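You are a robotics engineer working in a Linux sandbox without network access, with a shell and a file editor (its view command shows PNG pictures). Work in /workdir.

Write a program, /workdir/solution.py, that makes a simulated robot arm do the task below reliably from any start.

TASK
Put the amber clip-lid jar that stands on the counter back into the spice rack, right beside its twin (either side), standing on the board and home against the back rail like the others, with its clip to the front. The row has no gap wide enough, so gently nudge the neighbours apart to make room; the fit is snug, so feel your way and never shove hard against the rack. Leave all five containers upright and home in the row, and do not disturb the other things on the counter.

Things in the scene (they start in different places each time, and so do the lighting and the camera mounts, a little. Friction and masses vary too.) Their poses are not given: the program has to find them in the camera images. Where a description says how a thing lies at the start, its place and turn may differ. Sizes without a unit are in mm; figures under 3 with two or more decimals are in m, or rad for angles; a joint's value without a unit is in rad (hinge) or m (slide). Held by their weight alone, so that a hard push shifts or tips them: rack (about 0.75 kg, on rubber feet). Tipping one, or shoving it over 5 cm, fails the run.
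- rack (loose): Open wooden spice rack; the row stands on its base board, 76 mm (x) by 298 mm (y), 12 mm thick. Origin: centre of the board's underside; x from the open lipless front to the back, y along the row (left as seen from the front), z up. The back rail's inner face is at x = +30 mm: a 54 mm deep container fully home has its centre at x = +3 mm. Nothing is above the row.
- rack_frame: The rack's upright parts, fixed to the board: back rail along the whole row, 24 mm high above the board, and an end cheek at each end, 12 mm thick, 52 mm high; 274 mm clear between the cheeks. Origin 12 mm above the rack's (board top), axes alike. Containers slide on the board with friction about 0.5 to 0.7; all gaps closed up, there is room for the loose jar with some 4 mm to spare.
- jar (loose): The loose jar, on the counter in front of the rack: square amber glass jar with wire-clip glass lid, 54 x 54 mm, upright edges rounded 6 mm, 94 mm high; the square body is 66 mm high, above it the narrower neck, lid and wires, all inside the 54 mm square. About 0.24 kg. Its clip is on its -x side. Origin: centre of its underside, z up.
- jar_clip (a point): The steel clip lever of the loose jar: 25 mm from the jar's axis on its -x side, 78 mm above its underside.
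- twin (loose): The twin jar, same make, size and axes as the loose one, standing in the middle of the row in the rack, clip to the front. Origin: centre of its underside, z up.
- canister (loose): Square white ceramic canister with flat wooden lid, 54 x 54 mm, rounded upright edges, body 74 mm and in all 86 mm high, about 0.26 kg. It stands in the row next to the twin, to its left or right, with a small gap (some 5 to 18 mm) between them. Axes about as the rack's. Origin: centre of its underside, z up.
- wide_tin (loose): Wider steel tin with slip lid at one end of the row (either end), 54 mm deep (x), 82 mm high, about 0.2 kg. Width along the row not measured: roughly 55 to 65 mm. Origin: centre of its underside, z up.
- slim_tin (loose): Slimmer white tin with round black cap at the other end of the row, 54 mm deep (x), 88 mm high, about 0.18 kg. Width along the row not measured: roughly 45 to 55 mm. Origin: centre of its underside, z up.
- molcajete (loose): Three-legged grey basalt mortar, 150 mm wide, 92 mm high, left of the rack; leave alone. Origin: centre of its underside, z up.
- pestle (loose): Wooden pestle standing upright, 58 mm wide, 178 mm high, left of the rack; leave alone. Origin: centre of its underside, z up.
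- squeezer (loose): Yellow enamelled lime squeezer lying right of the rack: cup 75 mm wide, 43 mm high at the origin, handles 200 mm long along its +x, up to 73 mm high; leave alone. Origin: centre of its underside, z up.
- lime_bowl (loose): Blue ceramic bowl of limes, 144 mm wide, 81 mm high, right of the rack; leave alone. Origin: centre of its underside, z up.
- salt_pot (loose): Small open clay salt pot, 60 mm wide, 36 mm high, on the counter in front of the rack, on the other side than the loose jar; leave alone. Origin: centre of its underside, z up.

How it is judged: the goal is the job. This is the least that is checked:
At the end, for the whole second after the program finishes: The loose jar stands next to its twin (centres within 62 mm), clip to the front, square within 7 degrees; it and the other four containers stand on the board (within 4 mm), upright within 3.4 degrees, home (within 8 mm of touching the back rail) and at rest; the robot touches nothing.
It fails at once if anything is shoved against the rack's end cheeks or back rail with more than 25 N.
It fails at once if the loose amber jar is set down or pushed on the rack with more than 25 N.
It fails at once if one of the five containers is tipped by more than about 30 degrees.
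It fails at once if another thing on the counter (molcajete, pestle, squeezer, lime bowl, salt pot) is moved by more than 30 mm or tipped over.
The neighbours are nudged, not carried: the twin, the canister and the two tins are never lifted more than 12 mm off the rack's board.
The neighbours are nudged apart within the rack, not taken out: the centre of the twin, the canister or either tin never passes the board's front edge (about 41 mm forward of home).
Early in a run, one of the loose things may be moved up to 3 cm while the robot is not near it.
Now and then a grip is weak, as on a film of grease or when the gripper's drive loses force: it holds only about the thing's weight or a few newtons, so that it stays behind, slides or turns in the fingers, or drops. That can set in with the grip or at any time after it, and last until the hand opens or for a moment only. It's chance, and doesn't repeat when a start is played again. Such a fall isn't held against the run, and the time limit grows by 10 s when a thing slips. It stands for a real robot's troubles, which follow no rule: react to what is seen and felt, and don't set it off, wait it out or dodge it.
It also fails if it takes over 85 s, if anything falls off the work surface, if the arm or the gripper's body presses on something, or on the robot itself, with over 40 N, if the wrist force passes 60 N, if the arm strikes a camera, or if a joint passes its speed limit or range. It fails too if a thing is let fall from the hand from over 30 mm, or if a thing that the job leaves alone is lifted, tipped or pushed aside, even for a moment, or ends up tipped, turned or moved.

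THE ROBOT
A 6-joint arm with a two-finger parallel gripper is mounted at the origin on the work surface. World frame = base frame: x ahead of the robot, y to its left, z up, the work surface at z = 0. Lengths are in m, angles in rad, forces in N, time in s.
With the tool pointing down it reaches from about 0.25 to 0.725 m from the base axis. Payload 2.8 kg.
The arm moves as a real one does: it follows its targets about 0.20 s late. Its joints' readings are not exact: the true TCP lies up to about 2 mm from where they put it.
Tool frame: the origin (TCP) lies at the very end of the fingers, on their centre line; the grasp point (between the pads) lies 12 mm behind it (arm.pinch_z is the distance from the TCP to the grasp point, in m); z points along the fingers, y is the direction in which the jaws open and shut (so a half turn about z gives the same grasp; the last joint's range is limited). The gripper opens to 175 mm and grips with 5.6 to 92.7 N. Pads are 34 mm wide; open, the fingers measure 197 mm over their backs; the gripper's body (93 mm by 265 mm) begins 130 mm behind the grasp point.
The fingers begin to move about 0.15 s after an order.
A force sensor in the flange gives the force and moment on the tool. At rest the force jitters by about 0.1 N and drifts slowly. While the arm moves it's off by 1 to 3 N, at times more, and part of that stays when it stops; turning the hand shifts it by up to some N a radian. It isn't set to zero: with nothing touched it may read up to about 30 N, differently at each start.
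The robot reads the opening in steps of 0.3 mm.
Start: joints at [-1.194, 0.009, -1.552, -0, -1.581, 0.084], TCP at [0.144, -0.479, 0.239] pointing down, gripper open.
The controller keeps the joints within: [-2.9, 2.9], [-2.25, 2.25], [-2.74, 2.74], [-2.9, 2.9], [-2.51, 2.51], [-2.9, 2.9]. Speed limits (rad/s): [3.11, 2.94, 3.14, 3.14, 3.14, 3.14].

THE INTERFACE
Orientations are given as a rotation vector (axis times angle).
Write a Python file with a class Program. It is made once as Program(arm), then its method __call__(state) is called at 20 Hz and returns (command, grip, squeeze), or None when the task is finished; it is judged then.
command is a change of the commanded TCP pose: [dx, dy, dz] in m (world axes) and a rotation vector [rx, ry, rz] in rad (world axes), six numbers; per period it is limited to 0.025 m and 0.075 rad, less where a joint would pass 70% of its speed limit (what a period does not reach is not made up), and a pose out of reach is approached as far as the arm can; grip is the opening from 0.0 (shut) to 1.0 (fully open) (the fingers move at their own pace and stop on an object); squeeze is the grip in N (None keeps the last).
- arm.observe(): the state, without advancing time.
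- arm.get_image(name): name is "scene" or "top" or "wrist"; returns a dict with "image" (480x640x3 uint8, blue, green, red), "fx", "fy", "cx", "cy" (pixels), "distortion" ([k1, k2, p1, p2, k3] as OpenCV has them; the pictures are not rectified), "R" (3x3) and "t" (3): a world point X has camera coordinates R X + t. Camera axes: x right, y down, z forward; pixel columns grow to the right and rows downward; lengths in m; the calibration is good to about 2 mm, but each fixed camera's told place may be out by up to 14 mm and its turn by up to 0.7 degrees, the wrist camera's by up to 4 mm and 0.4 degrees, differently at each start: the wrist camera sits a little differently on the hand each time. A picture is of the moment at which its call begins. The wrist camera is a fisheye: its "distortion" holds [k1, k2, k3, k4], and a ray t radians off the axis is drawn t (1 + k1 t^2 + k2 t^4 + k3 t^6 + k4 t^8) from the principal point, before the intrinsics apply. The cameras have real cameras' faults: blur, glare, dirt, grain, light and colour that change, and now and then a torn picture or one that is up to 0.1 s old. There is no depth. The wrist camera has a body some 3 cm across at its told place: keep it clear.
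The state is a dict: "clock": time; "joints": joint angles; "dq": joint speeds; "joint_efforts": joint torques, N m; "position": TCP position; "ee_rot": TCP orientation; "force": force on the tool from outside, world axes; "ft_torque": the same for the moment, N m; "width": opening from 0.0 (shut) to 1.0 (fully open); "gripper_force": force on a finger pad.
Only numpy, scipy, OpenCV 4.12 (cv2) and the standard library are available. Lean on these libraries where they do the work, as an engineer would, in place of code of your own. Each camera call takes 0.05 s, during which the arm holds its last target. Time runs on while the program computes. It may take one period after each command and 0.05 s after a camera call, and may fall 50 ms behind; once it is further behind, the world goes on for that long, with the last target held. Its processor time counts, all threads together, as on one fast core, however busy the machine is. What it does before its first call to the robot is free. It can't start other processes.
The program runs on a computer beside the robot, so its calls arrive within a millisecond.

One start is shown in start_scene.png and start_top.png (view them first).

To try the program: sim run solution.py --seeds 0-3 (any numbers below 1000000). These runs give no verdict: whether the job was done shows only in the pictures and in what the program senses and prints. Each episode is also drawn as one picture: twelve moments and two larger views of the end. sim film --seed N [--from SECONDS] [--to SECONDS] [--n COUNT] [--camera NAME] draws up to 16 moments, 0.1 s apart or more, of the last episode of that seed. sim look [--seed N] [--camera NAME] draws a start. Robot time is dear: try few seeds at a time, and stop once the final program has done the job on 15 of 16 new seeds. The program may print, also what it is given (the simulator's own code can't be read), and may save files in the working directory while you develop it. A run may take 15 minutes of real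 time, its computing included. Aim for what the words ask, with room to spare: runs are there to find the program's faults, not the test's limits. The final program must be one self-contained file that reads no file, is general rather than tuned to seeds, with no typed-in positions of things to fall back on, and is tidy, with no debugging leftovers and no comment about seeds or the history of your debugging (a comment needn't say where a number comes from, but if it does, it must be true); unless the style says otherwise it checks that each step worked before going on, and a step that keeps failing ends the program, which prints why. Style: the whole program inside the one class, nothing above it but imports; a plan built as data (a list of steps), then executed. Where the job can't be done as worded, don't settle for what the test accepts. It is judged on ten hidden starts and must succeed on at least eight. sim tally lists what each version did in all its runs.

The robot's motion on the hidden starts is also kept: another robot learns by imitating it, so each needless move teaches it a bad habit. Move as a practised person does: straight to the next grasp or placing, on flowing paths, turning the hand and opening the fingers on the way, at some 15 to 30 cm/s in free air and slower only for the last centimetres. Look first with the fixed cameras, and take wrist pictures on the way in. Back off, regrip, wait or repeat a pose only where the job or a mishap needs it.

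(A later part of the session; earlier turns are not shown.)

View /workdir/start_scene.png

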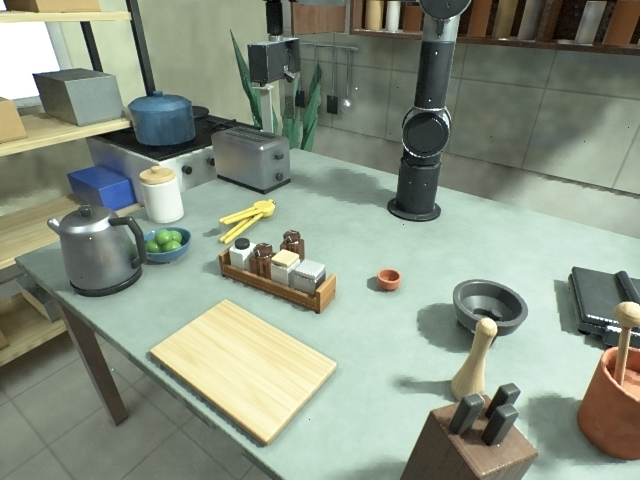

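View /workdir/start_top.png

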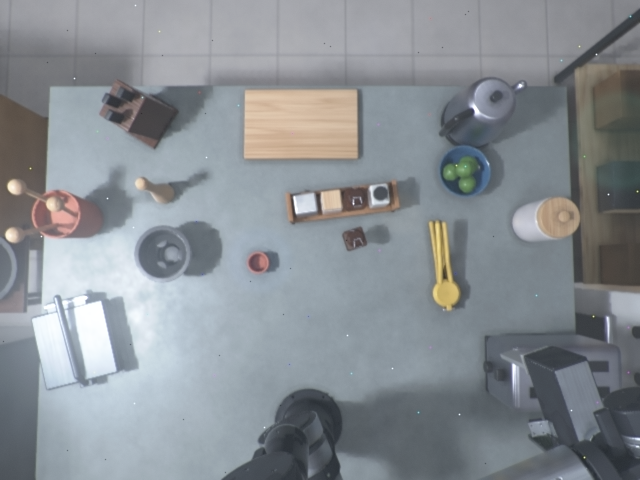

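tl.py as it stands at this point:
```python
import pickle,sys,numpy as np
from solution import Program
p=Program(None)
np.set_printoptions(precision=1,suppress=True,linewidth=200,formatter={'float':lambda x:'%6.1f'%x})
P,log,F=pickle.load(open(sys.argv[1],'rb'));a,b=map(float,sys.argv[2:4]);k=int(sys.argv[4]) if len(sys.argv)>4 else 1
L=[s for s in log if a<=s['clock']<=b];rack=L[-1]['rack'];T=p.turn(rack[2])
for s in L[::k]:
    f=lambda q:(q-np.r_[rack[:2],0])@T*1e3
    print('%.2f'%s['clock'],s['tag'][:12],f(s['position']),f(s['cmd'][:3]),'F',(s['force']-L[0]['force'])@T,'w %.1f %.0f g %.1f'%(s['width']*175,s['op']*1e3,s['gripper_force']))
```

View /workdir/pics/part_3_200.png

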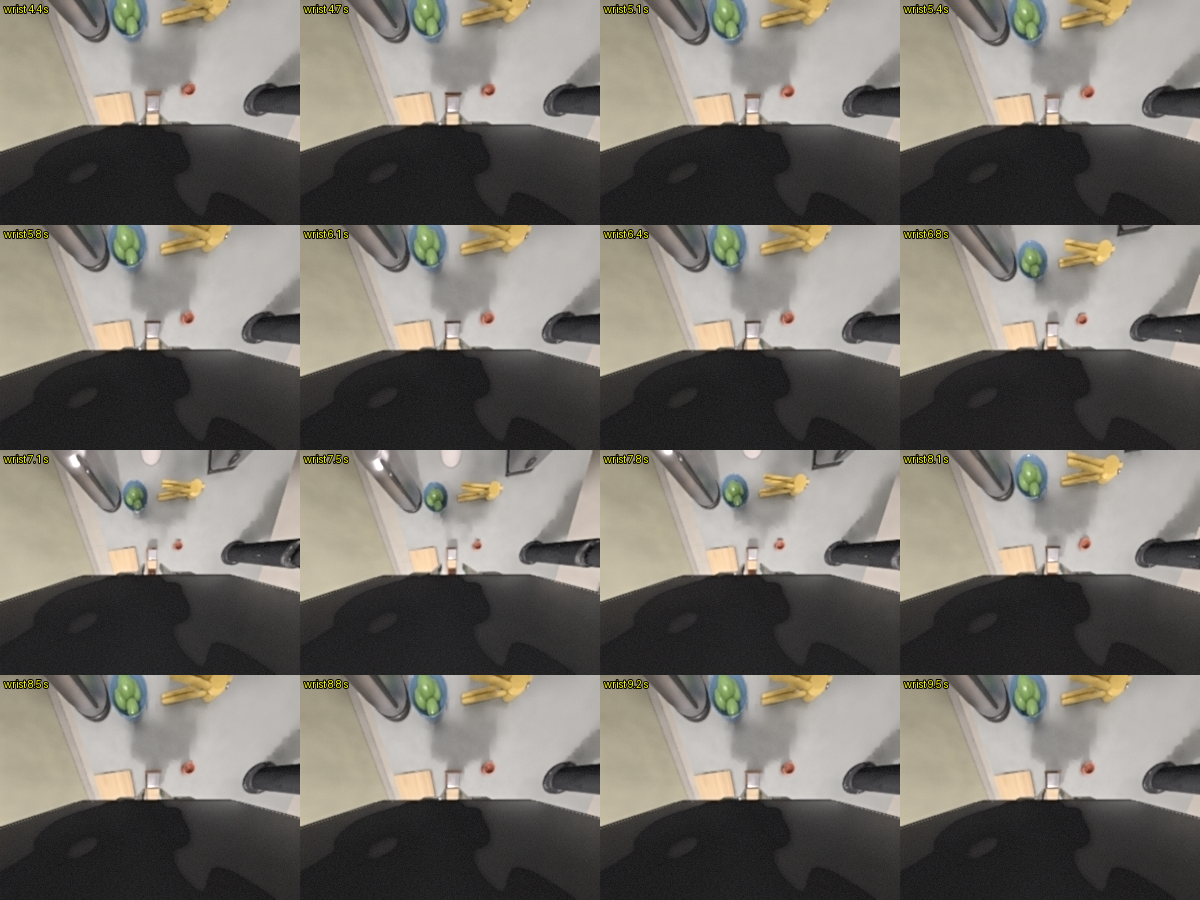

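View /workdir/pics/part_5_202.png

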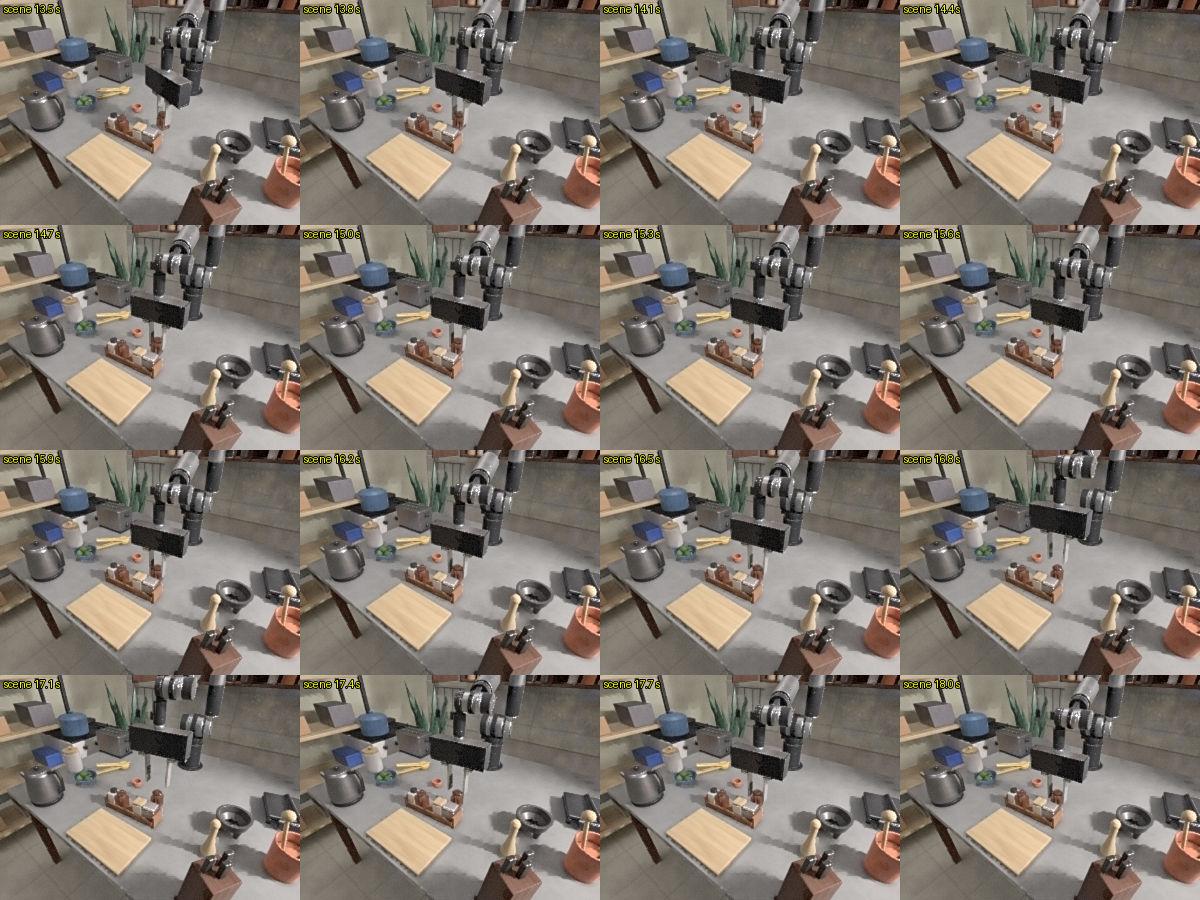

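```bash
cd /workdir && mv data/run_*.pkl old/ 2>/dev/null; python3 mkdev.py; sim run dev.py --seeds 200,202 | grep -v drawn | sed 's/| rack.*row/row/'; cat t6.py
```

```text
seed 200: ran (23.25 s)
  peaks (forces smoothed over 0.04 s; joint_speed as a share of its limit): {'wrist_N': 11.21, 'joint_speed': 0.34}
  printed:
      0.05 survey -> None row {'c': -31.3, 't': 34.2} jar [-144.5   81.7  -24.5] held None
         feel [-0.1 -1.  -0. ] free 9.0 limit 24.0 True 16.8 at [  0.7 -51.1] z-hang 13.6
      7.10 nudge first neighbour -> the canister stayed behind row {'c': -42.4, 't': 34.2} jar [-145.8   79.3  -23.6] held None
    7.1 s, nudge first neighbour: the canister stayed behind
         feel [-0.1 -1.  -0. ] free -6.6 limit 8.4 True 0.4 at [  2.6 -50.7] z-hang 13.2
      9.30 nudge first neighbour -> None row {'c': -51.0, 't': 34.2} jar [-145.7   79.6  -23.7] held None
         feel [0.1 1.  0. ] free 20.8 limit 30.8 False 30.8 at [ 0.8 65.6] z-hang 12.4
      12.80 nudge second neighbour -> the twin has not closed up to the end of the row row {'c': -51.0, 't': 61.0} jar [-145.7   79.6  -23.7] held None
    12.8 s, nudge second neighbour: the twin has not closed up to the end of the row
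         feel [0.1 1.  0. ] free -5.0 limit 5.0 True 0.1 at [ 2.1 61.3] z-hang 12.5
      14.30 nudge second neighbour -> None row {'c': -51.0, 't': 61.3} jar [-145.7   79.6  -23.7] held None
      14.30 check gap -> None row {'c': -51.0, 't': 61.3} jar [-145.7   79.6  -23.7] held None
      16.85 pick jar -> None row {'c': -51.0, 't': 61.3} jar [-150.5  106.9  -22.5] held [0.3 0. ]
      18.20 carry jar -> None row {'c': -51.0, 't': 61.3} jar [-150.5  106.9  -22.5] held [0.3 0. ]
         feel [ 0.  0. -1.] free 0.0 limit 6.0 True -0.0 at [-1.8  5.4] z-hang 14.5
         feel [ 1.  -0.1  0. ] free 0.0 limit 8.0 True 3.0 at [2.7 5.3] z-hang 15.6
      20.50 insert jar -> None row {'c': -51.0, 't': 61.3} jar [-150.5  106.9  -22.5] held [0.3 0. ]
      20.75 release jar -> None row {'c': -51.0, 't': 61.3} jar [ 2.7  5.  -0. ] held [0.3 0. ]
    The jar is home beside its twin.
    data/run_222946706.pkl mount [-0.3, -0.7, 3.0] -1 {1: ('twin', 'slim'), -1: ('canister', 'wide')}
seed 202: ran (30.75 s)
  peaks (forces smoothed over 0.04 s; joint_speed as a share of its limit): {'wrist_N': 9.63, 'joint_speed': 0.44}
  printed:
      0.05 survey -> None row {'c': 34.2, 't': -31.3} jar [-137.   124.3  199.1] held None
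         feel [ 0.1 -1.  -0. ] free 23.7 limit 38.7 True 32.2 at [  1.7 -61.8] z-hang 13.4
      6.55 nudge first neighbour -> None row {'c': 34.2, 't': -61.5} jar [-138.4  122.8  199.7] held None
         feel [-0.1  1.   0. ] free 14.7 limit 24.7 True 17.7 at [ 2. 52.] z-hang 12.3
      9.35 nudge second neighbour -> None row {'c': 49.9, 't': -61.5} jar [-138.4  122.8  199.7] held None
      9.35 check gap -> None row {'c': 49.9, 't': -61.5} jar [-138.4  122.8  199.7] held None
      12.05 pick jar -> None row {'c': 49.9, 't': -61.5} jar [-152.8  137.6 -160.3] held [-0.  0.]
        PUT DOWN [0.3, 0.22, 0.15, 0.14]
          |13.20 [501. 106.  61.] [0. 0. 0.] w53.8 g35.0
          |13.30 [505. 100.  61.] [ 0.6 -1.7 -0.3] w53.8 g35.0
          |13.35 [506.  97.  61.] [ 0.7 -1.  -0. ] w53.8 g35.0
          |13.40 [508.  95.  61.] [-0.  -1.4  0.7] w53.8 g35.0
          |13.45 [510.  92.  61.] [ 1.1 -1.4  0. ] w53.8 g35.0
          |13.55 [514.  86.  61.] [ 1.  -1.8  0.5] w53.8 g35.0
          |13.60 [515.  84.  61.] [ 0.3 -1.5  0.1] w53.8 g35.0
          |13.65 [517.  81.  61.] [ 0.6 -1.2  0.2] w53.8 g35.0
          |13.70 [519.  79.  61.] [-0.1 -0.6  1.3] w53.8 g35.0
          |13.80 [523.  73.  61.] [ 0.4 -2.1  0.1] w53.8 g35.0
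         feel [ 0.  0. -1.] free 0.0 limit 21.0 True 20.0 at [-115.8   73.8] z-hang -0.2
          |15.40 [526.  65.  44.] [0. 0. 0.] w54.1 g5.6
          |15.45 [526.  65.  43.] [-0.  -0.1 -0.4] w54.1 g5.6
          |15.50 [526.  65.  42.] [ 0.  -0.3  0.1] w54.1 g5.6
          |15.55 [526.  65.  41.] [-0.1 -0.1 -0.4] w54.1 g5.6
          |15.60 [526.  65.  41.] [ 0.  -0.3 -0.3] w54.1 g5.6
          |15.65 [526.  65.  40.] [-0.2  0.  -0.4] w54.1 g5.6
          |15.70 [526.  65.  39.] [-1.4 -0.9  7.6] w54.1 g5.6
          |15.75 [526.  65.  39.] [-2.  -0.2 11.9] w54.1 g5.6
          |15.80 [526.  65.  39.] [-1.4 -0.1 11.2] w54.1 g5.6
          |15.85 [526.  65.  39.] [-1.5 -0.  11.4] w54.1 g5.6
          |15.90 [526.  65.  39.] [-1.4 -0.4 11.2] w54.1 g5.6
          |15.95 [526.  65.  39.] [1.2 0.5 2.6] w59.5 g0.0
      16.00 carry jar -> the jar slid in the fingers row {'c': 49.9, 't': -61.5} jar [-115.8   73.8  -87.9] held [-0.  0.]
    16.0 s, carry jar: the jar slid in the fingers
      18.45 pick jar -> the jar is not squarely between the fingers row {'c': 49.9, 't': -61.5} jar [-115.5   74.3  -87.9] held [0. 0.]
    18.4 s, pick jar: the jar is not squarely between the fingers
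      20.90 pick jar -> the jar is not squarely between the fingers row {'c': 49.9, 't': -61.5} jar [-115.3   74.7  -87.9] held [0. 0.]
    20.9 s, pick jar: the jar is not squarely between the fingers
      23.00 pick jar -> None row {'c': 49.9, 't': -61.5} jar [-115.2   75.3  -87.9] held [-0.6  0. ]
      25.15 carry jar -> None row {'c': 49.9, 't': -61.5} jar [-115.2   75.3  -87.9] held [-0.6  0. ]
         feel [ 0.  0. -1.] free 0.0 limit 6.0 True 2.0 at [-1.3 -5.5] z-hang 12.5
         feel [1.  0.1 0. ] free 0.0 limit 8.0 True 3.3 at [ 3.  -5.5] z-hang 13.5
      27.95 insert jar -> None row {'c': 49.9, 't': -61.5} jar [-115.2   75.3  -87.9] held [-0.6  0. ]
      28.20 release jar -> None row {'c': 49.9, 't': -61.5} jar [ 3.  -6.2 -0. ] held [-0.6  0. ]
    The jar is home beside its twin.
    data/run_222984567.pkl mount [3.5, -1.3, 3.0] 1 {1: ('canister', 'wide'), -1: ('twin', 'slim')}
2 run
import pickle,glob,cv2,numpy as np,sys,re
from t5 import Arm
import solution
np.set_printoptions(precision=1,suppress=True,linewidth=200);U=np.array([1e3,1e3,57.3])
def load(files):
    p=solution.Program(None);out=[]
    for f in files:
        P,log,F=pickle.load(open(f,'rb'))
        for i,name,pose,score,base,eye in F:
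            c=P[i]
            if c['name']!='wrist' or name=='pads':continue
            p.state=c['st'];p.mount=None;p.arm=Arm(c['st'],[c]);pic=p.picture('wrist');pic['eye']=eye
            out.append(dict(f=f,i=i,name=name,pose=pose,score=score,base=base,pic=pic,t=c['st']['clock'],tag=c['tag'],v=np.abs(c['st']['dq']).max()))
    return out
def draw(p,d,size=(76,76),k=4):
    w=d['pic'];m=p.models[d['name']];pose=d['pose']
    fac=np.sign(((p.to_local(pose,w['eye'])[:2]-m[:,:2])*m[:,4:6]).sum(1));m=m[m[:,3]*fac>=0]
    X=m[:,:3]@p.turn(pose[2]).T+np.r_[pose[:2],d['base']];h=p.hidden(w,X);X=X[~h] if (~h).any() else X
    r=(X-w['eye'])@w['R'].T;u=cv2.fisheye.distortPoints((r[:,:2]/r[:,2:])[None],w['K'],w['D'])[0]
    if d['name']=='rack':size=(152,152);k=2
    o=((u.min(0)+u.max(0))/2-np.array(size)/2).astype(int)
    im=cv2.resize(w['image'][o[1]:o[1]+size[1],o[0]:o[0]+size[0]].astype('u1'),None,fx=k,fy=k,interpolation=cv2.INTER_CUBIC)
    for q in (u-o+.5)*k: cv2.circle(im,tuple(int(round(v)) for v in q),1,(255,0,0),-1)
    cv2.putText(im,'%s %.1f %.2f'%(d['name'],d['t'],d['score']),(2,14),0,.5,(0,140,0),2);return im
def sheet(A,n=6):
    A=A+[A[0]*0]*(-len(A)%n);cv2.imwrite('pics/T.png',np.vstack([np.hstack(A[i:i+n]) for i in range(0,len(A),n)]))
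if __name__=='__main__':
    p=solution.Program(None);D=load(sys.argv[2:])
    D=[d for d in D if re.match(sys.argv[1],d['name'])]
    for d in D:print(d['f'][-8:-4],'%.2f'%d['t'],d['tag'],d['name'],d['pose']*U,'%.2f'%d['score'],'v %.2f'%d['v'])
    sheet([draw(p,d) for d in D][:36])
```

```bash
cd /workdir && python3 t6.py 'wires' data/run_222984567.pkl | awk '$2>11.5'; python3 - <<'EOF'
import t6,solution
p=solution.Program(None);D=[d for d in t6.load(['data/run_222984567.pkl']) if d['name']=='wires' and d['t']>11.5 and d['base']!=0]
A=[]
import cv2,numpy as np
for d in D[:18]:
    A.append(t6.draw(p,d,size=(50,50),k=6))
    q=dict(d);m=p.models['wires'];
    import copy
    c=cv2.circle;cv2.circle=lambda *a:None;A.append(t6.draw(p,d,size=(50,50),k=6));cv2.circle=c
t6.sheet(A)
EOF
cp pics/T.png pics/T1.png; python3 t6.py 'canister|rack|wires' data/run_222946706.pkl | awk '$2<15'; python3 tl.py data/run_222946706.pkl 10.3 12.9
```

View /workdir/pics/T1.png

View /workdir/pics/T.png

```text
4567 12.05 pick jar wires [ 484.6  126.3 -156.7] 0.49 v 0.01
4567 12.30 carry jar wires [ 485.3  127.4 -156.7] 0.47 v 0.02
4567 12.40 carry jar wires [ 483.7  126.8 -156.7] 0.48 v 0.07
4567 12.50 carry jar wires [ 483.4  126.7 -156.7] 0.48 v 0.06
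4567 12.60 carry jar wires [ 484.3  127.1 -156.4] 0.47 v 0.12
4567 12.70 carry jar wires [ 485.3  127.1 -154.6] 0.45 v 0.41
4567 12.95 carry jar wires [ 491.5  119.9 -144.5] 0.44 v 1.23
4567 13.20 carry jar wires [ 500.3  106.1 -129. ] 0.30 v 1.33
4567 13.45 carry jar wires [ 509.4   92.2 -113.3] 0.22 v 1.32
4567 13.70 carry jar wires [517.5  78.4 -97.5] 0.15 v 1.32
4567 13.80 carry jar wires [521.2  74.3 -92.9] 0.14 v 1.13
4567 16.75 pick jar wires [526.3  66.1 -84.3] 0.36 v 0.36
4567 16.75 pick jar wires [524.2  63.2   5.7] 0.02 v 0.36
4567 16.75 pick jar wires [526.5  64.4  95.7] 0.04 v 0.36
4567 16.75 pick jar wires [528.2  63.6 185.7] 0.02 v 0.36
4567 17.05 pick jar wires [526.3  65.9 -84.3] 0.35 v 0.27
4567 17.05 pick jar wires [526.6  63.3   5.7] 0.05 v 0.27
4567 17.05 pick jar wires [524.6  63.1  95.7] 0.04 v 0.27
4567 17.05 pick jar wires [528.6  63.5 185.7] 0.04 v 0.27
4567 18.10 pick jar wires [526.1  64.9 -84.4] 0.17 v 0.00
4567 18.10 pick jar wires [526.1  64.9 -84.4] 0.17 v 0.00
4567 19.20 pick jar wires [526.6  66.2 -83.3] 0.35 v 0.37
4567 19.20 pick jar wires [524.3  63.2   6.7] 0.03 v 0.37
4567 19.20 pick jar wires [525.6  63.4  96.7] 0.03 v 0.37
4567 19.20 pick jar wires [528.3  63.7 186.7] 0.03 v 0.37
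4567 19.50 pick jar wires [526.5  66.3 -84.3] 0.35 v 0.27
4567 19.50 pick jar wires [526.1  63.6   5.7] 0.04 v 0.27
4567 19.50 pick jar wires [525.7  63.6  95.7] 0.04 v 0.27
4567 19.50 pick jar wires [528.4  63.8 185.7] 0.03 v 0.27
4567 20.55 pick jar wires [526.5  65.4 -84.3] 0.17 v 0.00
4567 20.55 pick jar wires [526.7  65.5 -84.3] 0.15 v 0.00
4567 21.65 pick jar wires [526.2  67.  -83.3] 0.37 v 0.37
4567 21.65 pick jar wires [524.6  63.7   6.7] 0.04 v 0.37
4567 21.65 pick jar wires [523.8  67.3  96.7] 0.04 v 0.37
4567 21.65 pick jar wires [528.2  64.2 186.7] 0.03 v 0.37
4567 21.95 pick jar wires [526.6  66.9 -84.3] 0.38 v 0.27
4567 21.95 pick jar wires [524.2  64.    5.7] 0.04 v 0.27
4567 21.95 pick jar wires [525.8  64.2  95.7] 0.04 v 0.27
4567 21.95 pick jar wires [528.1  64.4 185.7] 0.03 v 0.27
4567 23.00 pick jar wires [526.2  66.3 -84.3] 0.21 v 0.00
4567 23.25 carry jar wires [526.2  66.8 -84.3] 0.23 v 0.00
4567 23.35 carry jar wires [525.4  66.7 -84.3] 0.21 v 0.07
4567 23.45 carry jar wires [524.4  66.4 -84.3] 0.24 v 0.06
4567 23.55 carry jar wires [524.9  66.6 -84.2] 0.26 v 0.12
4567 23.65 carry jar wires [526.2  66.6 -82.3] 0.20 v 0.40
4567 23.90 carry jar wires [529.3  61.6 -76. ] 0.14 v 1.22
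4567 24.00 carry jar wires [534.1  51.8 -65.8] 0.21 v 1.12
4567 24.25 carry jar wires [539.8  38.8 -52.4] 0.32 v 1.24
4567 24.50 carry jar wires [546.7  24.3 -37.3] 0.42 v 1.29
4567 24.75 carry jar wires [556.6  11.1 -21.6] 0.51 v 1.30
4567 25.00 carry jar wires [567.9  -1.   -6.2] 0.55 v 1.11
4567 25.55 insert jar wires [590.7  -9.5   3.6] 0.56 v 0.18
4567 25.80 insert jar wires [599.9  -9.7   3.6] 0.57 v 0.12
4567 26.05 insert jar wires [606.8  -9.3   3.6] 0.55 v 0.18
4567 28.20 release jar wires [648.6  -7.4   3.5] 0.59 v 0.01
6706 2.95 nudge first neighbour rack [633.   34.3  -8.1] 0.59 v 0.47
6706 2.95 nudge first neighbour canister [631.5   2.9  -8.1] 0.00 v 0.47
6706 2.95 nudge first neighbour wires [640.8  67.7  -8.1] 0.00 v 0.47
6706 3.25 nudge first neighbour rack [630.7  30.5  -7.5] 0.72 v 0.43
6706 3.25 nudge first neighbour canister [625.7  -3.2  -7.5] 0.51 v 0.43
6706 3.25 nudge first neighbour wires [638.1  64.   -7.5] 0.00 v 0.43
6706 3.55 nudge first neighbour rack [630.6  29.9  -8.1] 0.57 v 0.31
6706 3.55 nudge first neighbour canister [627.1  -3.6  -8.1] 0.34 v 0.31
6706 3.55 nudge first neighbour wires [638.5  63.4  -8.1] 0.00 v 0.31
6706 4.35 nudge first neighbour canister [629.6  -4.3  -8.1] 0.33 v 0.00
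6706 6.15 nudge first neighbour canister [625.8 -20.   -8.1] 0.37 v 0.00
6706 6.15 nudge first neighbour canister [626.2 -20.1  -8.1] 0.38 v 0.00
6706 7.30 nudge first neighbour rack [630.6  29.5  -7.6] 0.73 v 0.05
6706 7.30 nudge first neighbour canister [625.6 -20.9  -7.6] 0.49 v 0.05
6706 7.30 nudge first neighbour wires [638.1  63.   -7.6] 0.00 v 0.05
6706 7.60 nudge first neighbour rack [631.1  29.4  -8. ] 0.72 v 0.18
6706 7.60 nudge first neighbour canister [625.9 -20.3  -8. ] 0.53 v 0.18
6706 7.60 nudge first neighbour wires [638.9  62.9  -8. ] 0.00 v 0.18
6706 8.65 nudge first neighbour canister [628.  -20.2  -8. ] 0.47 v 0.00
6706 9.30 nudge first neighbour canister [627.6 -21.6  -8. ] 0.41 v 0.01
6706 10.50 nudge second neighbour wires [638.4  64.   -8. ] 0.40 v 0.02
6706 12.80 nudge second neighbour wires [640.8  89.6  -8. ] 0.42 v 0.01
6706 13.50 nudge second neighbour wires [642.   89.5  -8. ] 0.43 v 0.01
6706 14.30 nudge second neighbour wires [642.1  89.8  -8. ] 0.46 v 0.02
10.30 nudge second [   2.3   32.0   50.1] [   2.5   34.2   50.0] F [   0.0    0.0    0.0] w 71.9 0 g 0.0
10.35 nudge second [   2.4   32.7   50.2] [   2.5   34.2   50.2] F [   0.5   -0.6   -0.0] w 71.9 0 g 0.0
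10.40 nudge second [   2.5   33.0   50.3] [   2.5   34.2   50.2] F [   0.1   -0.2   -0.1] w 66.5 0 g 0.0
10.45 nudge second [   2.3   33.1   50.3] [   2.5   34.2   50.2] F [  -0.3   -0.3   -0.2] w 56.3 0 g 0.3
10.50 nudge second [   1.9   33.1   50.4] [   2.5   35.2   50.2] F [  -1.2    1.2   -1.0] w 54.1 0 g 5.5
10.60 nudge second [   1.9   33.2   50.4] [   2.5   37.2   50.2] F [  -0.7   -0.5   -0.9] w 54.1 0 g 10.0
10.65 nudge second [   1.9   33.3   50.4] [   2.5   40.2   50.2] F [  -1.0   -0.8   -1.0] w 54.1 0 g 10.0
10.70 nudge second [   1.9   33.7   50.4] [   2.3   43.7   50.2] F [  -2.3   -1.0   -0.5] w 54.1 0 g 10.0
10.75 nudge second [   1.9   34.5   50.4] [   2.2   46.5   50.2] F [  -3.0   -1.5    0.3] w 54.1 0 g 10.0
10.80 nudge second [   1.9   36.1   50.4] [   1.9   48.6   50.2] F [  -3.5   -2.0   -0.0] w 54.1 0 g 10.0
10.85 nudge second [   1.9   38.3   50.4] [   1.6   50.1   50.2] F [  -4.3   -1.7   -0.2] w 54.1 0 g 10.0
10.90 nudge second [   1.9   41.0   50.3] [   1.3   51.3   50.2] F [  -4.2   -1.7   -0.1] w 54.1 0 g 10.0
10.95 nudge second [   1.8   43.6   50.3] [   1.0   52.1   50.2] F [  -3.9   -1.3    0.2] w 54.1 0 g 10.0
11.00 nudge second [   1.8   46.1   50.3] [   0.8   52.7   50.2] F [  -3.0   -1.2   -0.1] w 54.1 0 g 10.0
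11.05 nudge second [   1.7   48.1   50.3] [   0.8   53.2   50.2] F [  -1.4   -0.6   -1.2] w 54.1 0 g 10.0
11.10 nudge second [   1.6   49.7   50.4] [   0.8   53.7   50.2] F [   0.3   -0.4   -1.2] w 54.1 0 g 10.0
11.15 nudge second [   1.5   50.9   50.6] [   0.8   54.2   50.2] F [   0.5   -0.2   -0.5] w 54.1 0 g 10.0
11.20 nudge second [   1.4   51.8   50.7] [   0.8   54.7   50.2] F [   0.0   -0.3   -1.0] w 54.1 0 g 10.0
11.25 nudge second [   1.3   52.5   50.7] [   0.8   55.2   50.2] F [  -0.2   -1.0   -1.1] w 54.1 0 g 10.0
11.30 nudge second [   1.2   53.1   50.7] [   0.8   55.7   50.2] F [   0.4   -0.8   -0.7] w 54.1 0 g 10.0
11.35 nudge second [   1.2   53.6   50.7] [   0.8   56.2   50.2] F [  -0.2   -1.0   -0.5] w 54.1 0 g 10.0
11.40 nudge second [   1.3   54.1   50.7] [   0.8   56.7   50.2] F [  -0.7   -1.1   -0.3] w 54.1 0 g 10.0
11.45 nudge second [   1.3   54.6   50.7] [   0.8   57.2   50.2] F [  -0.0   -1.2    0.1] w 54.1 0 g 10.0
11.50 nudge second [   1.4   55.1   50.7] [   0.8   57.7   50.2] F [   0.0   -0.9    0.3] w 54.1 0 g 10.0
11.55 nudge second [   1.4   55.7   50.7] [   0.8   58.2   50.2] F [  -0.1   -1.1    0.1] w 54.1 0 g 10.0
11.60 nudge second [   1.4   56.2   50.7] [   0.8   58.7   50.2] F [  -0.2   -0.8    0.3] w 54.1 0 g 10.0
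11.65 nudge second [   1.4   56.7   50.7] [   0.8   59.2   50.2] F [  -0.3   -1.0    0.5] w 54.1 0 g 10.0
11.70 nudge second [   1.3   57.2   50.7] [   0.8   59.7   50.2] F [   0.1   -1.0    0.7] w 54.1 0 g 10.0
11.75 nudge second [   1.2   57.7   50.7] [   0.8   60.2   50.2] F [   0.0   -1.4    1.0] w 54.1 0 g 10.0
11.80 nudge second [   1.1   58.2   50.6] [   0.8   60.7   50.2] F [   0.6   -1.3    0.7] w 54.1 0 g 10.0
11.85 nudge second [   1.1   58.7   50.6] [   0.8   61.2   50.2] F [   0.5   -1.5    0.7] w 54.1 0 g 10.0
11.90 nudge second [   1.0   59.2   50.6] [   0.8   61.7   50.2] F [   0.5   -1.2    0.5] w 54.1 0 g 10.0
11.95 nudge second [   0.9   59.6   50.6] [   0.8   62.2   50.2] F [   0.4   -1.5    1.1] w 54.1 0 g 10.0
12.00 nudge second [   0.9   60.1   50.5] [   0.8   62.7   50.2] F [   0.4   -1.0    0.6] w 54.1 0 g 10.0
12.05 nudge second [   0.9   60.6   50.5] [   0.8   63.2   50.2] F [   0.3   -1.2    0.6] w 54.1 0 g 10.0
12.10 nudge second [   0.8   61.1   50.5] [   0.8   63.7   50.2] F [   0.3   -0.9    1.0] w 54.1 0 g 10.0
12.15 nudge second [   0.8   61.6   50.5] [   0.8   64.2   50.2] F [   0.4   -1.4    0.1] w 54.1 0 g 10.0
12.20 nudge second [   0.8   62.1   50.5] [   0.8   64.7   50.2] F [   0.2   -1.6    0.3] w 54.1 0 g 10.0
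12.25 nudge second [   0.8   62.6   50.4] [   0.8   65.2   50.2] F [   0.4   -1.8    0.0] w 54.1 0 g 10.0
12.30 nudge second [   0.8   63.1   50.4] [   0.8   65.7   50.2] F [   0.3   -1.8   -0.0] w 54.1 0 g 10.0
12.35 nudge second [   0.8   63.6   50.4] [   0.8   66.2   50.2] F [   0.7   -1.7   -0.1] w 54.1 0 g 10.0
12.40 nudge second [   0.8   64.1   50.4] [   0.8   66.7   50.2] F [   0.5   -1.5    0.1] w 54.1 0 g 10.0
12.45 nudge second [   0.8   64.6   50.4] [   0.8   67.2   50.2] F [   0.4   -1.7   -0.1] w 54.1 0 g 10.0
12.50 nudge second [   0.8   65.1   50.4] [   0.8   64.4   50.2] F [   0.2   -1.4   -0.4] w 54.1 0 g 10.0
12.55 nudge second [   0.8   65.6   50.4] [   0.8   64.4   50.2] F [  -0.0   -1.4   -0.0] w 54.1 72 g 10.0
12.60 nudge second [   0.8   65.9   50.4] [   0.8   64.4   50.2] F [   0.2   -1.2    0.4] w 54.1 72 g 10.0
12.65 nudge second [   0.8   66.0   50.4] [   0.8   64.4   50.2] F [   0.2   -1.0    0.2] w 54.1 72 g 10.0
12.70 nudge second [   0.8   65.9   50.4] [   0.8   64.4   50.2] F [   0.5   -0.7    0.3] w 54.1 72 g 10.0
12.75 nudge second [   0.8   66.0   50.4] [   0.8   64.4   50.2] F [   0.1   -0.5   -0.2] w 59.5 72 g 0.0
12.80 nudge second [   0.8   66.0   50.4] [   0.8   64.3   50.2] F [   0.2   -0.3    0.0] w 67.4 72 g 0.0
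12.90 nudge second [   0.8   66.0   50.4] [   1.3   63.3   50.1] F [   0.1   -0.2   -0.2] w 71.6 72 g 0.0
```

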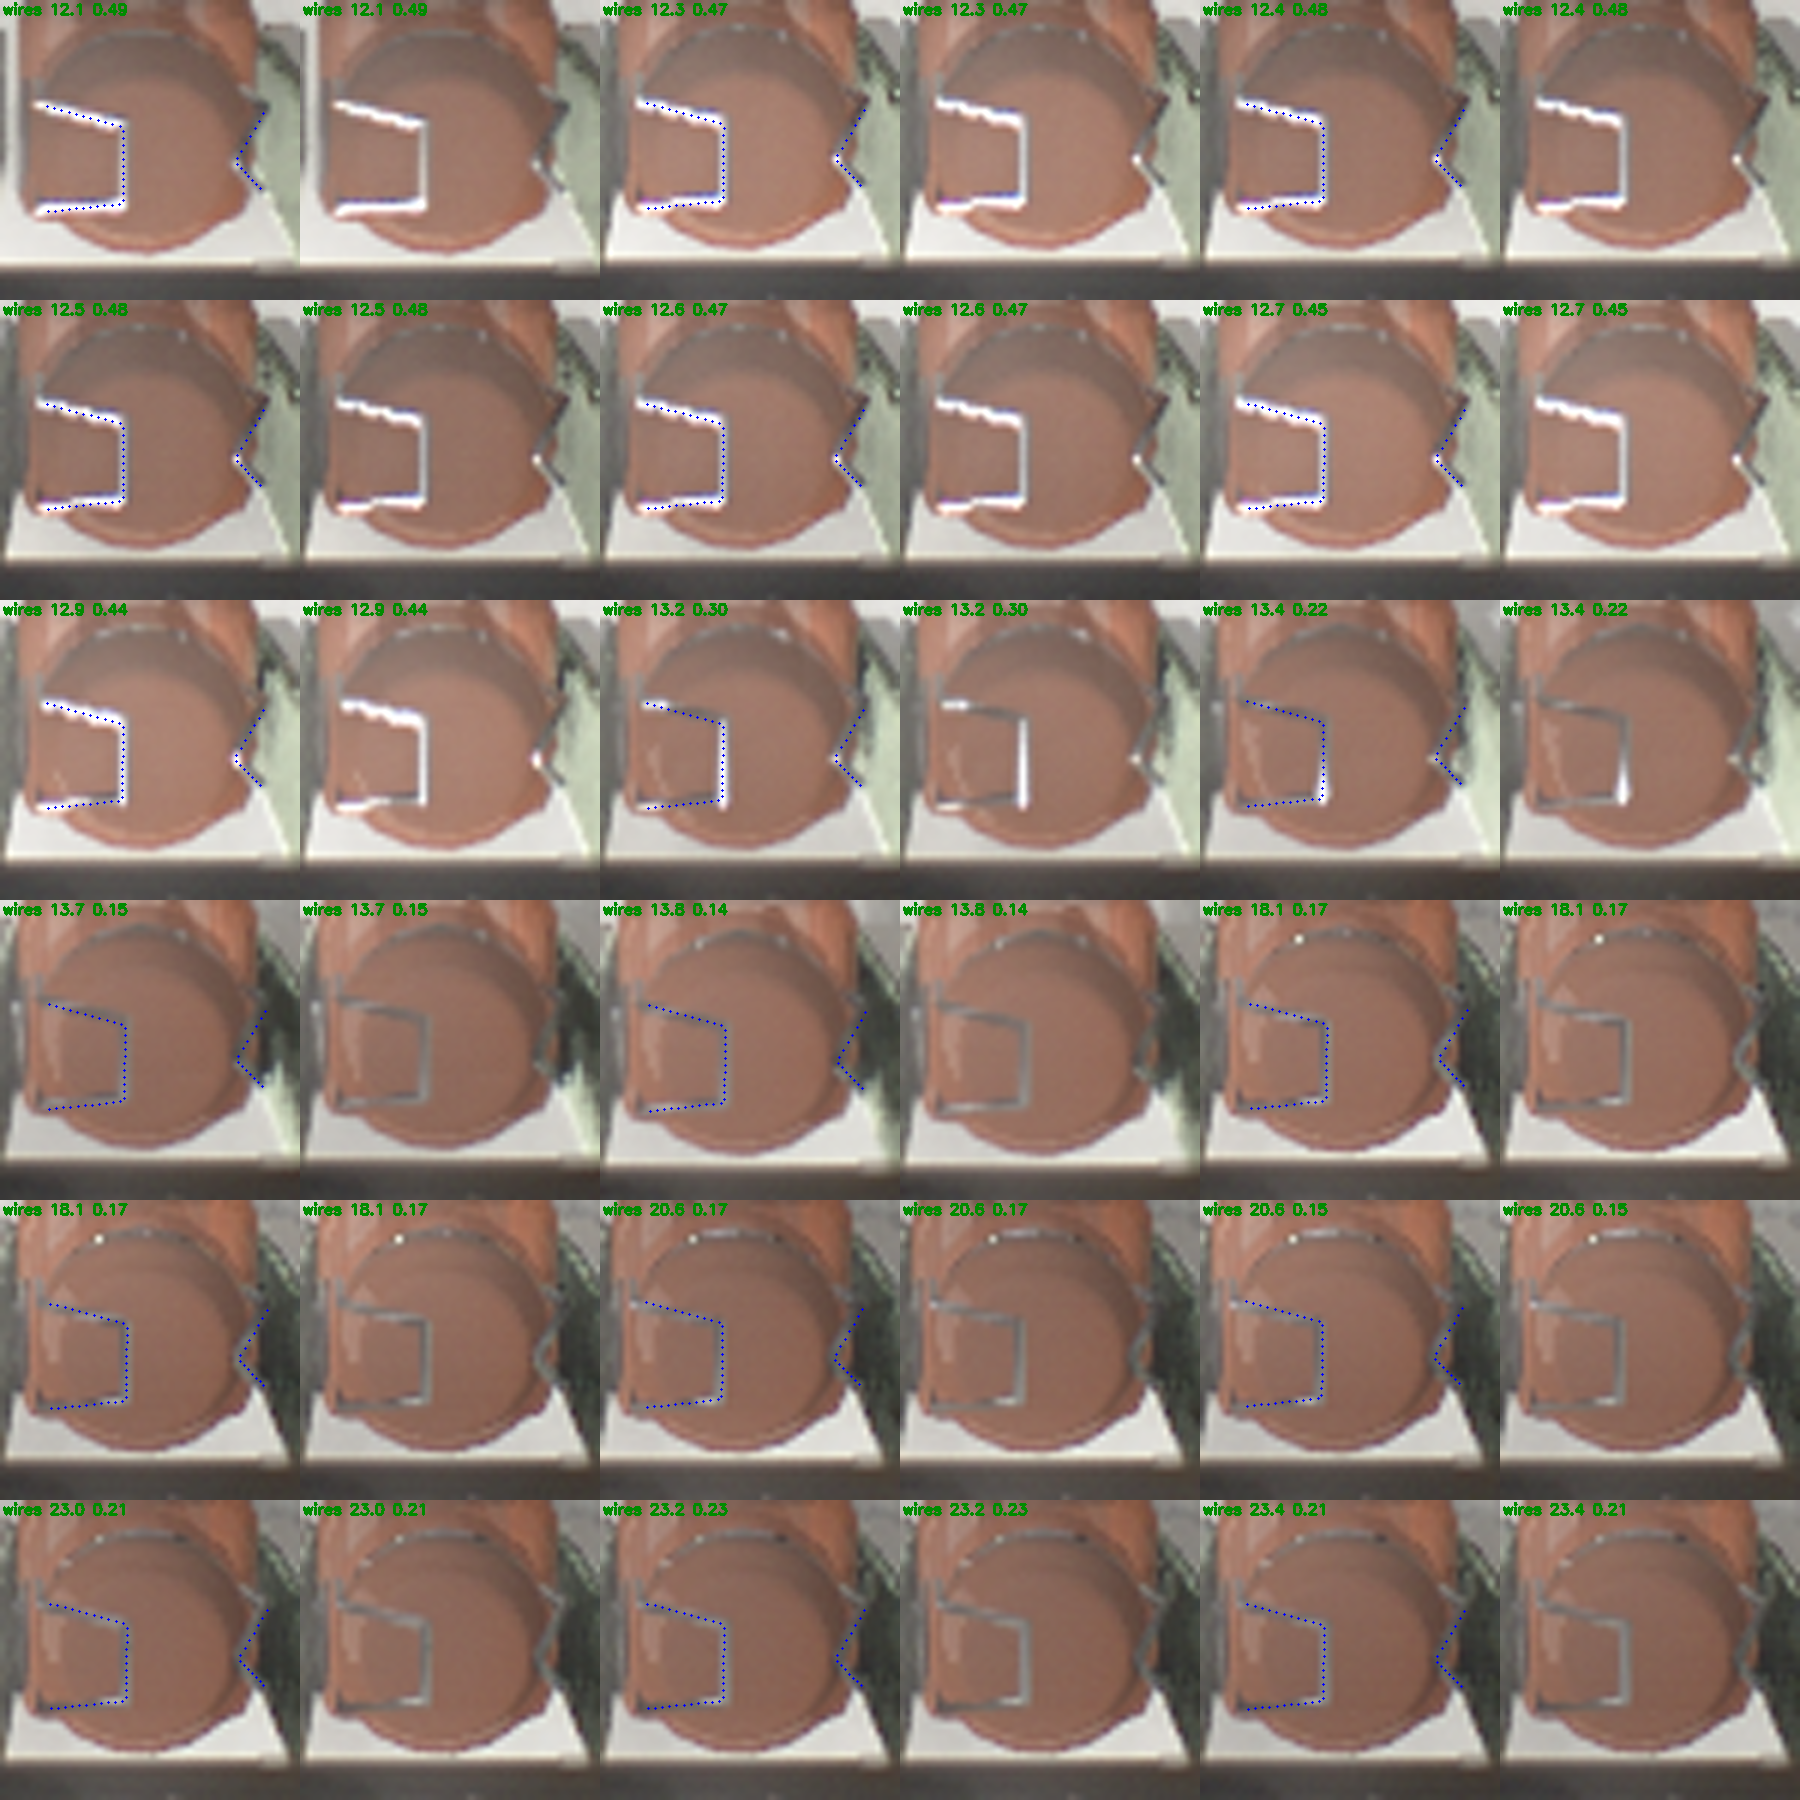

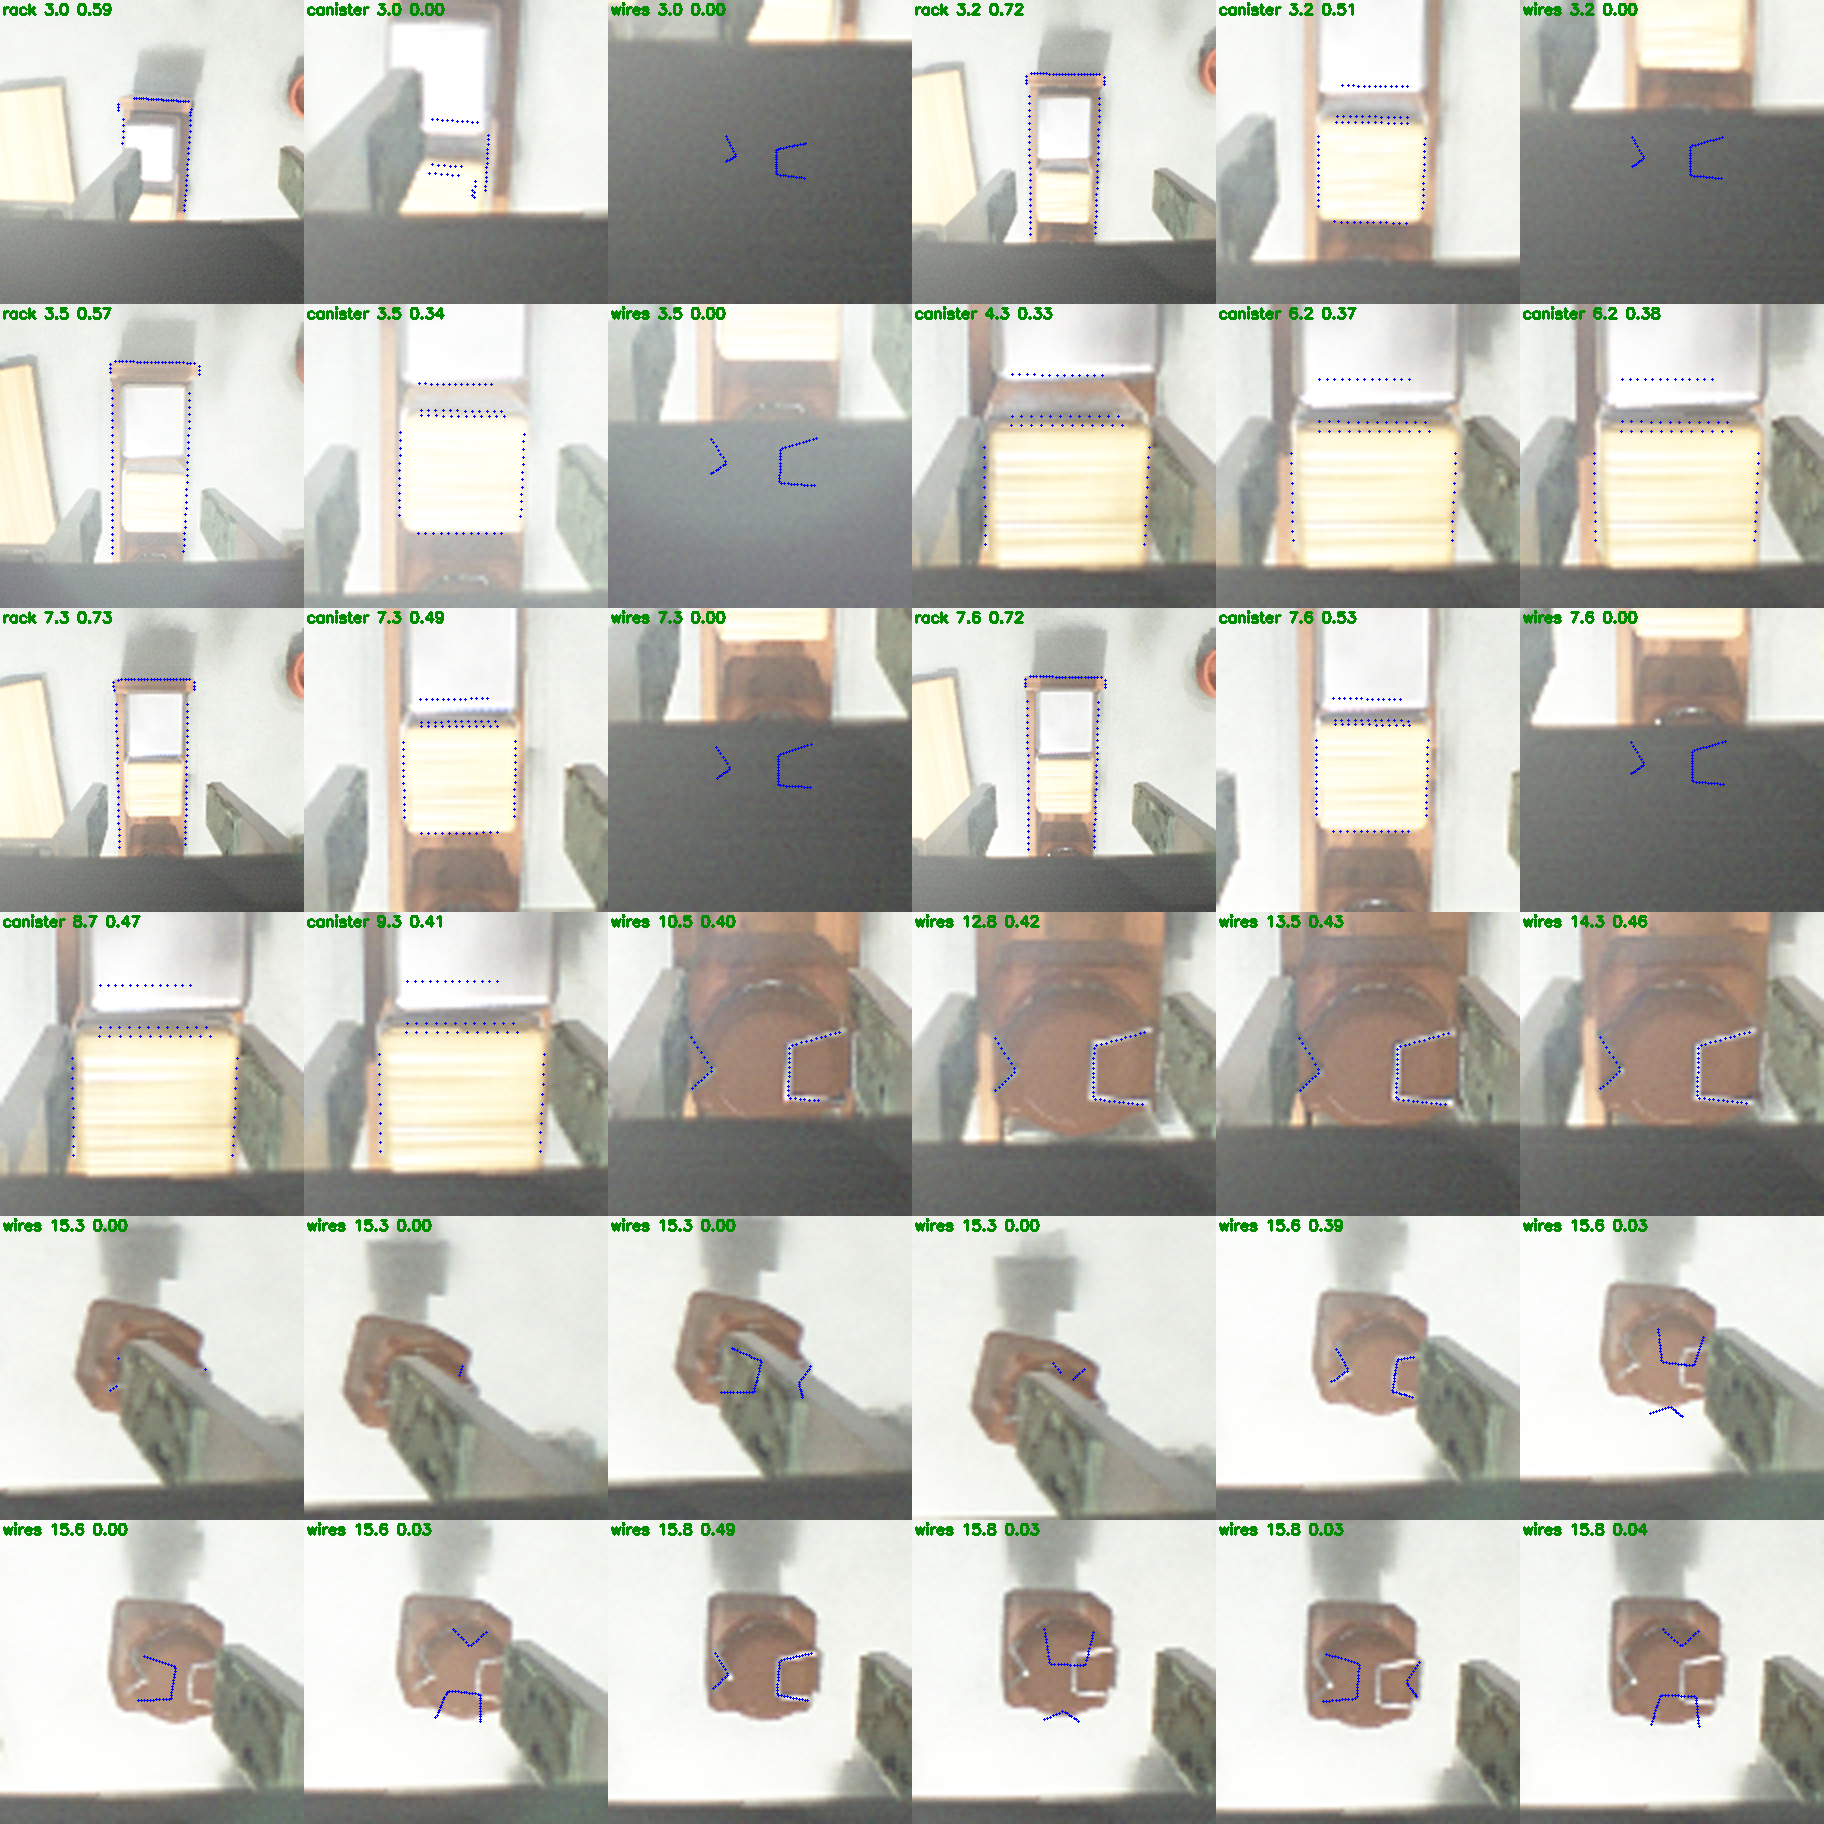

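```bash
cd /workdir && cat > ev_w.py <<'EOF'
import t6,solution,glob,pickle,numpy as np,cv2
D=[]
for f in sorted(glob.glob('old/run_*.pkl'))+glob.glob('data/run_*.pkl'):
    try:d=t6.load([f])
    except Exception as e:print(f,repr(e)[:50]);continue
    for x in d:
        if x['name'] in('wires','canister','jar'):
            x['pic']['image']=x['pic']['image'].astype('u1');D.append(x)
pickle.dump(D,open('allfits.pkl','wb'));print(len(D),len({d['f'] for d in D}))
EOF
python3 ev_w.py; ls -la allfits.pkl; ls *.py data | tr '\n' ' '
```

```text
1257 26
-rw-r--r-- 1 agent agent 1159651071 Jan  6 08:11 allfits.pkl
dev.py e_final.py ed.py ev_w.py fin.py inj_jam.py inj_lift.py inj_mid.py mkdev.py probe0.py probe1.py probe2.py res.py solution.py sp.py t1.py t10.py t2.py t3.py t4.py t5.py t6.py t7.py t8.py t9.py tl.py v0.py v1.py v2.py v3.py vis.py  data: fly_16941607.pkl fly_16942327.pkl fly_16943612.pkl fly_16943686.pkl fly_17016134.pkl fly_17016440.pkl run_222946706.pkl run_222984567.pkl start_16631072.pkl start_16631768.pkl start_16631985.pkl start_16632402.pkl start_16665788.pkl start_16666900.pkl start_16666929.pkl start_16667154.pkl start_19580657487.pkl start_19581383892.pkl start_19582205248.pkl start_19584017374.pkl start_19617868275.pkl start_19618925914.pkl start_19624834460.pkl start_19628814014.pkl start_19662604277.pkl start_19664875653.pkl start_19668776191.pkl start_19669120370.pkl start_19699419331.pkl start_19704193254.pkl start_19704999046.pkl start_19706922844.pkl start_19737513735.pkl start_19739892315.pkl start_19746597511.pkl start_19747489996.pkl start_19772175665.pkl start_19773022433.pkl start_19779890376.pkl start_19780149075.pkl start_19802437994.pkl start_19803268039.pkl start_19812021023.pkl start_19812239074.pkl start_19835845264.pkl start_19838519117.pkl start_19854708398.pkl start_19854924384.pkl start_19980927464.pkl start_19981073369.pkl start_19981174707.pkl start_19981357034.pkl start_20001348368.pkl start_20002454755.pkl start_20015483721.pkl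 start_20016276895.pkl start_20041326094.pkl start_20044714224.pkl start_20057616376.pkl start_20059147043.pkl start_20084947565.pkl start_20087224254.pkl start_20099760601.pkl start_20101165652.pkl
```

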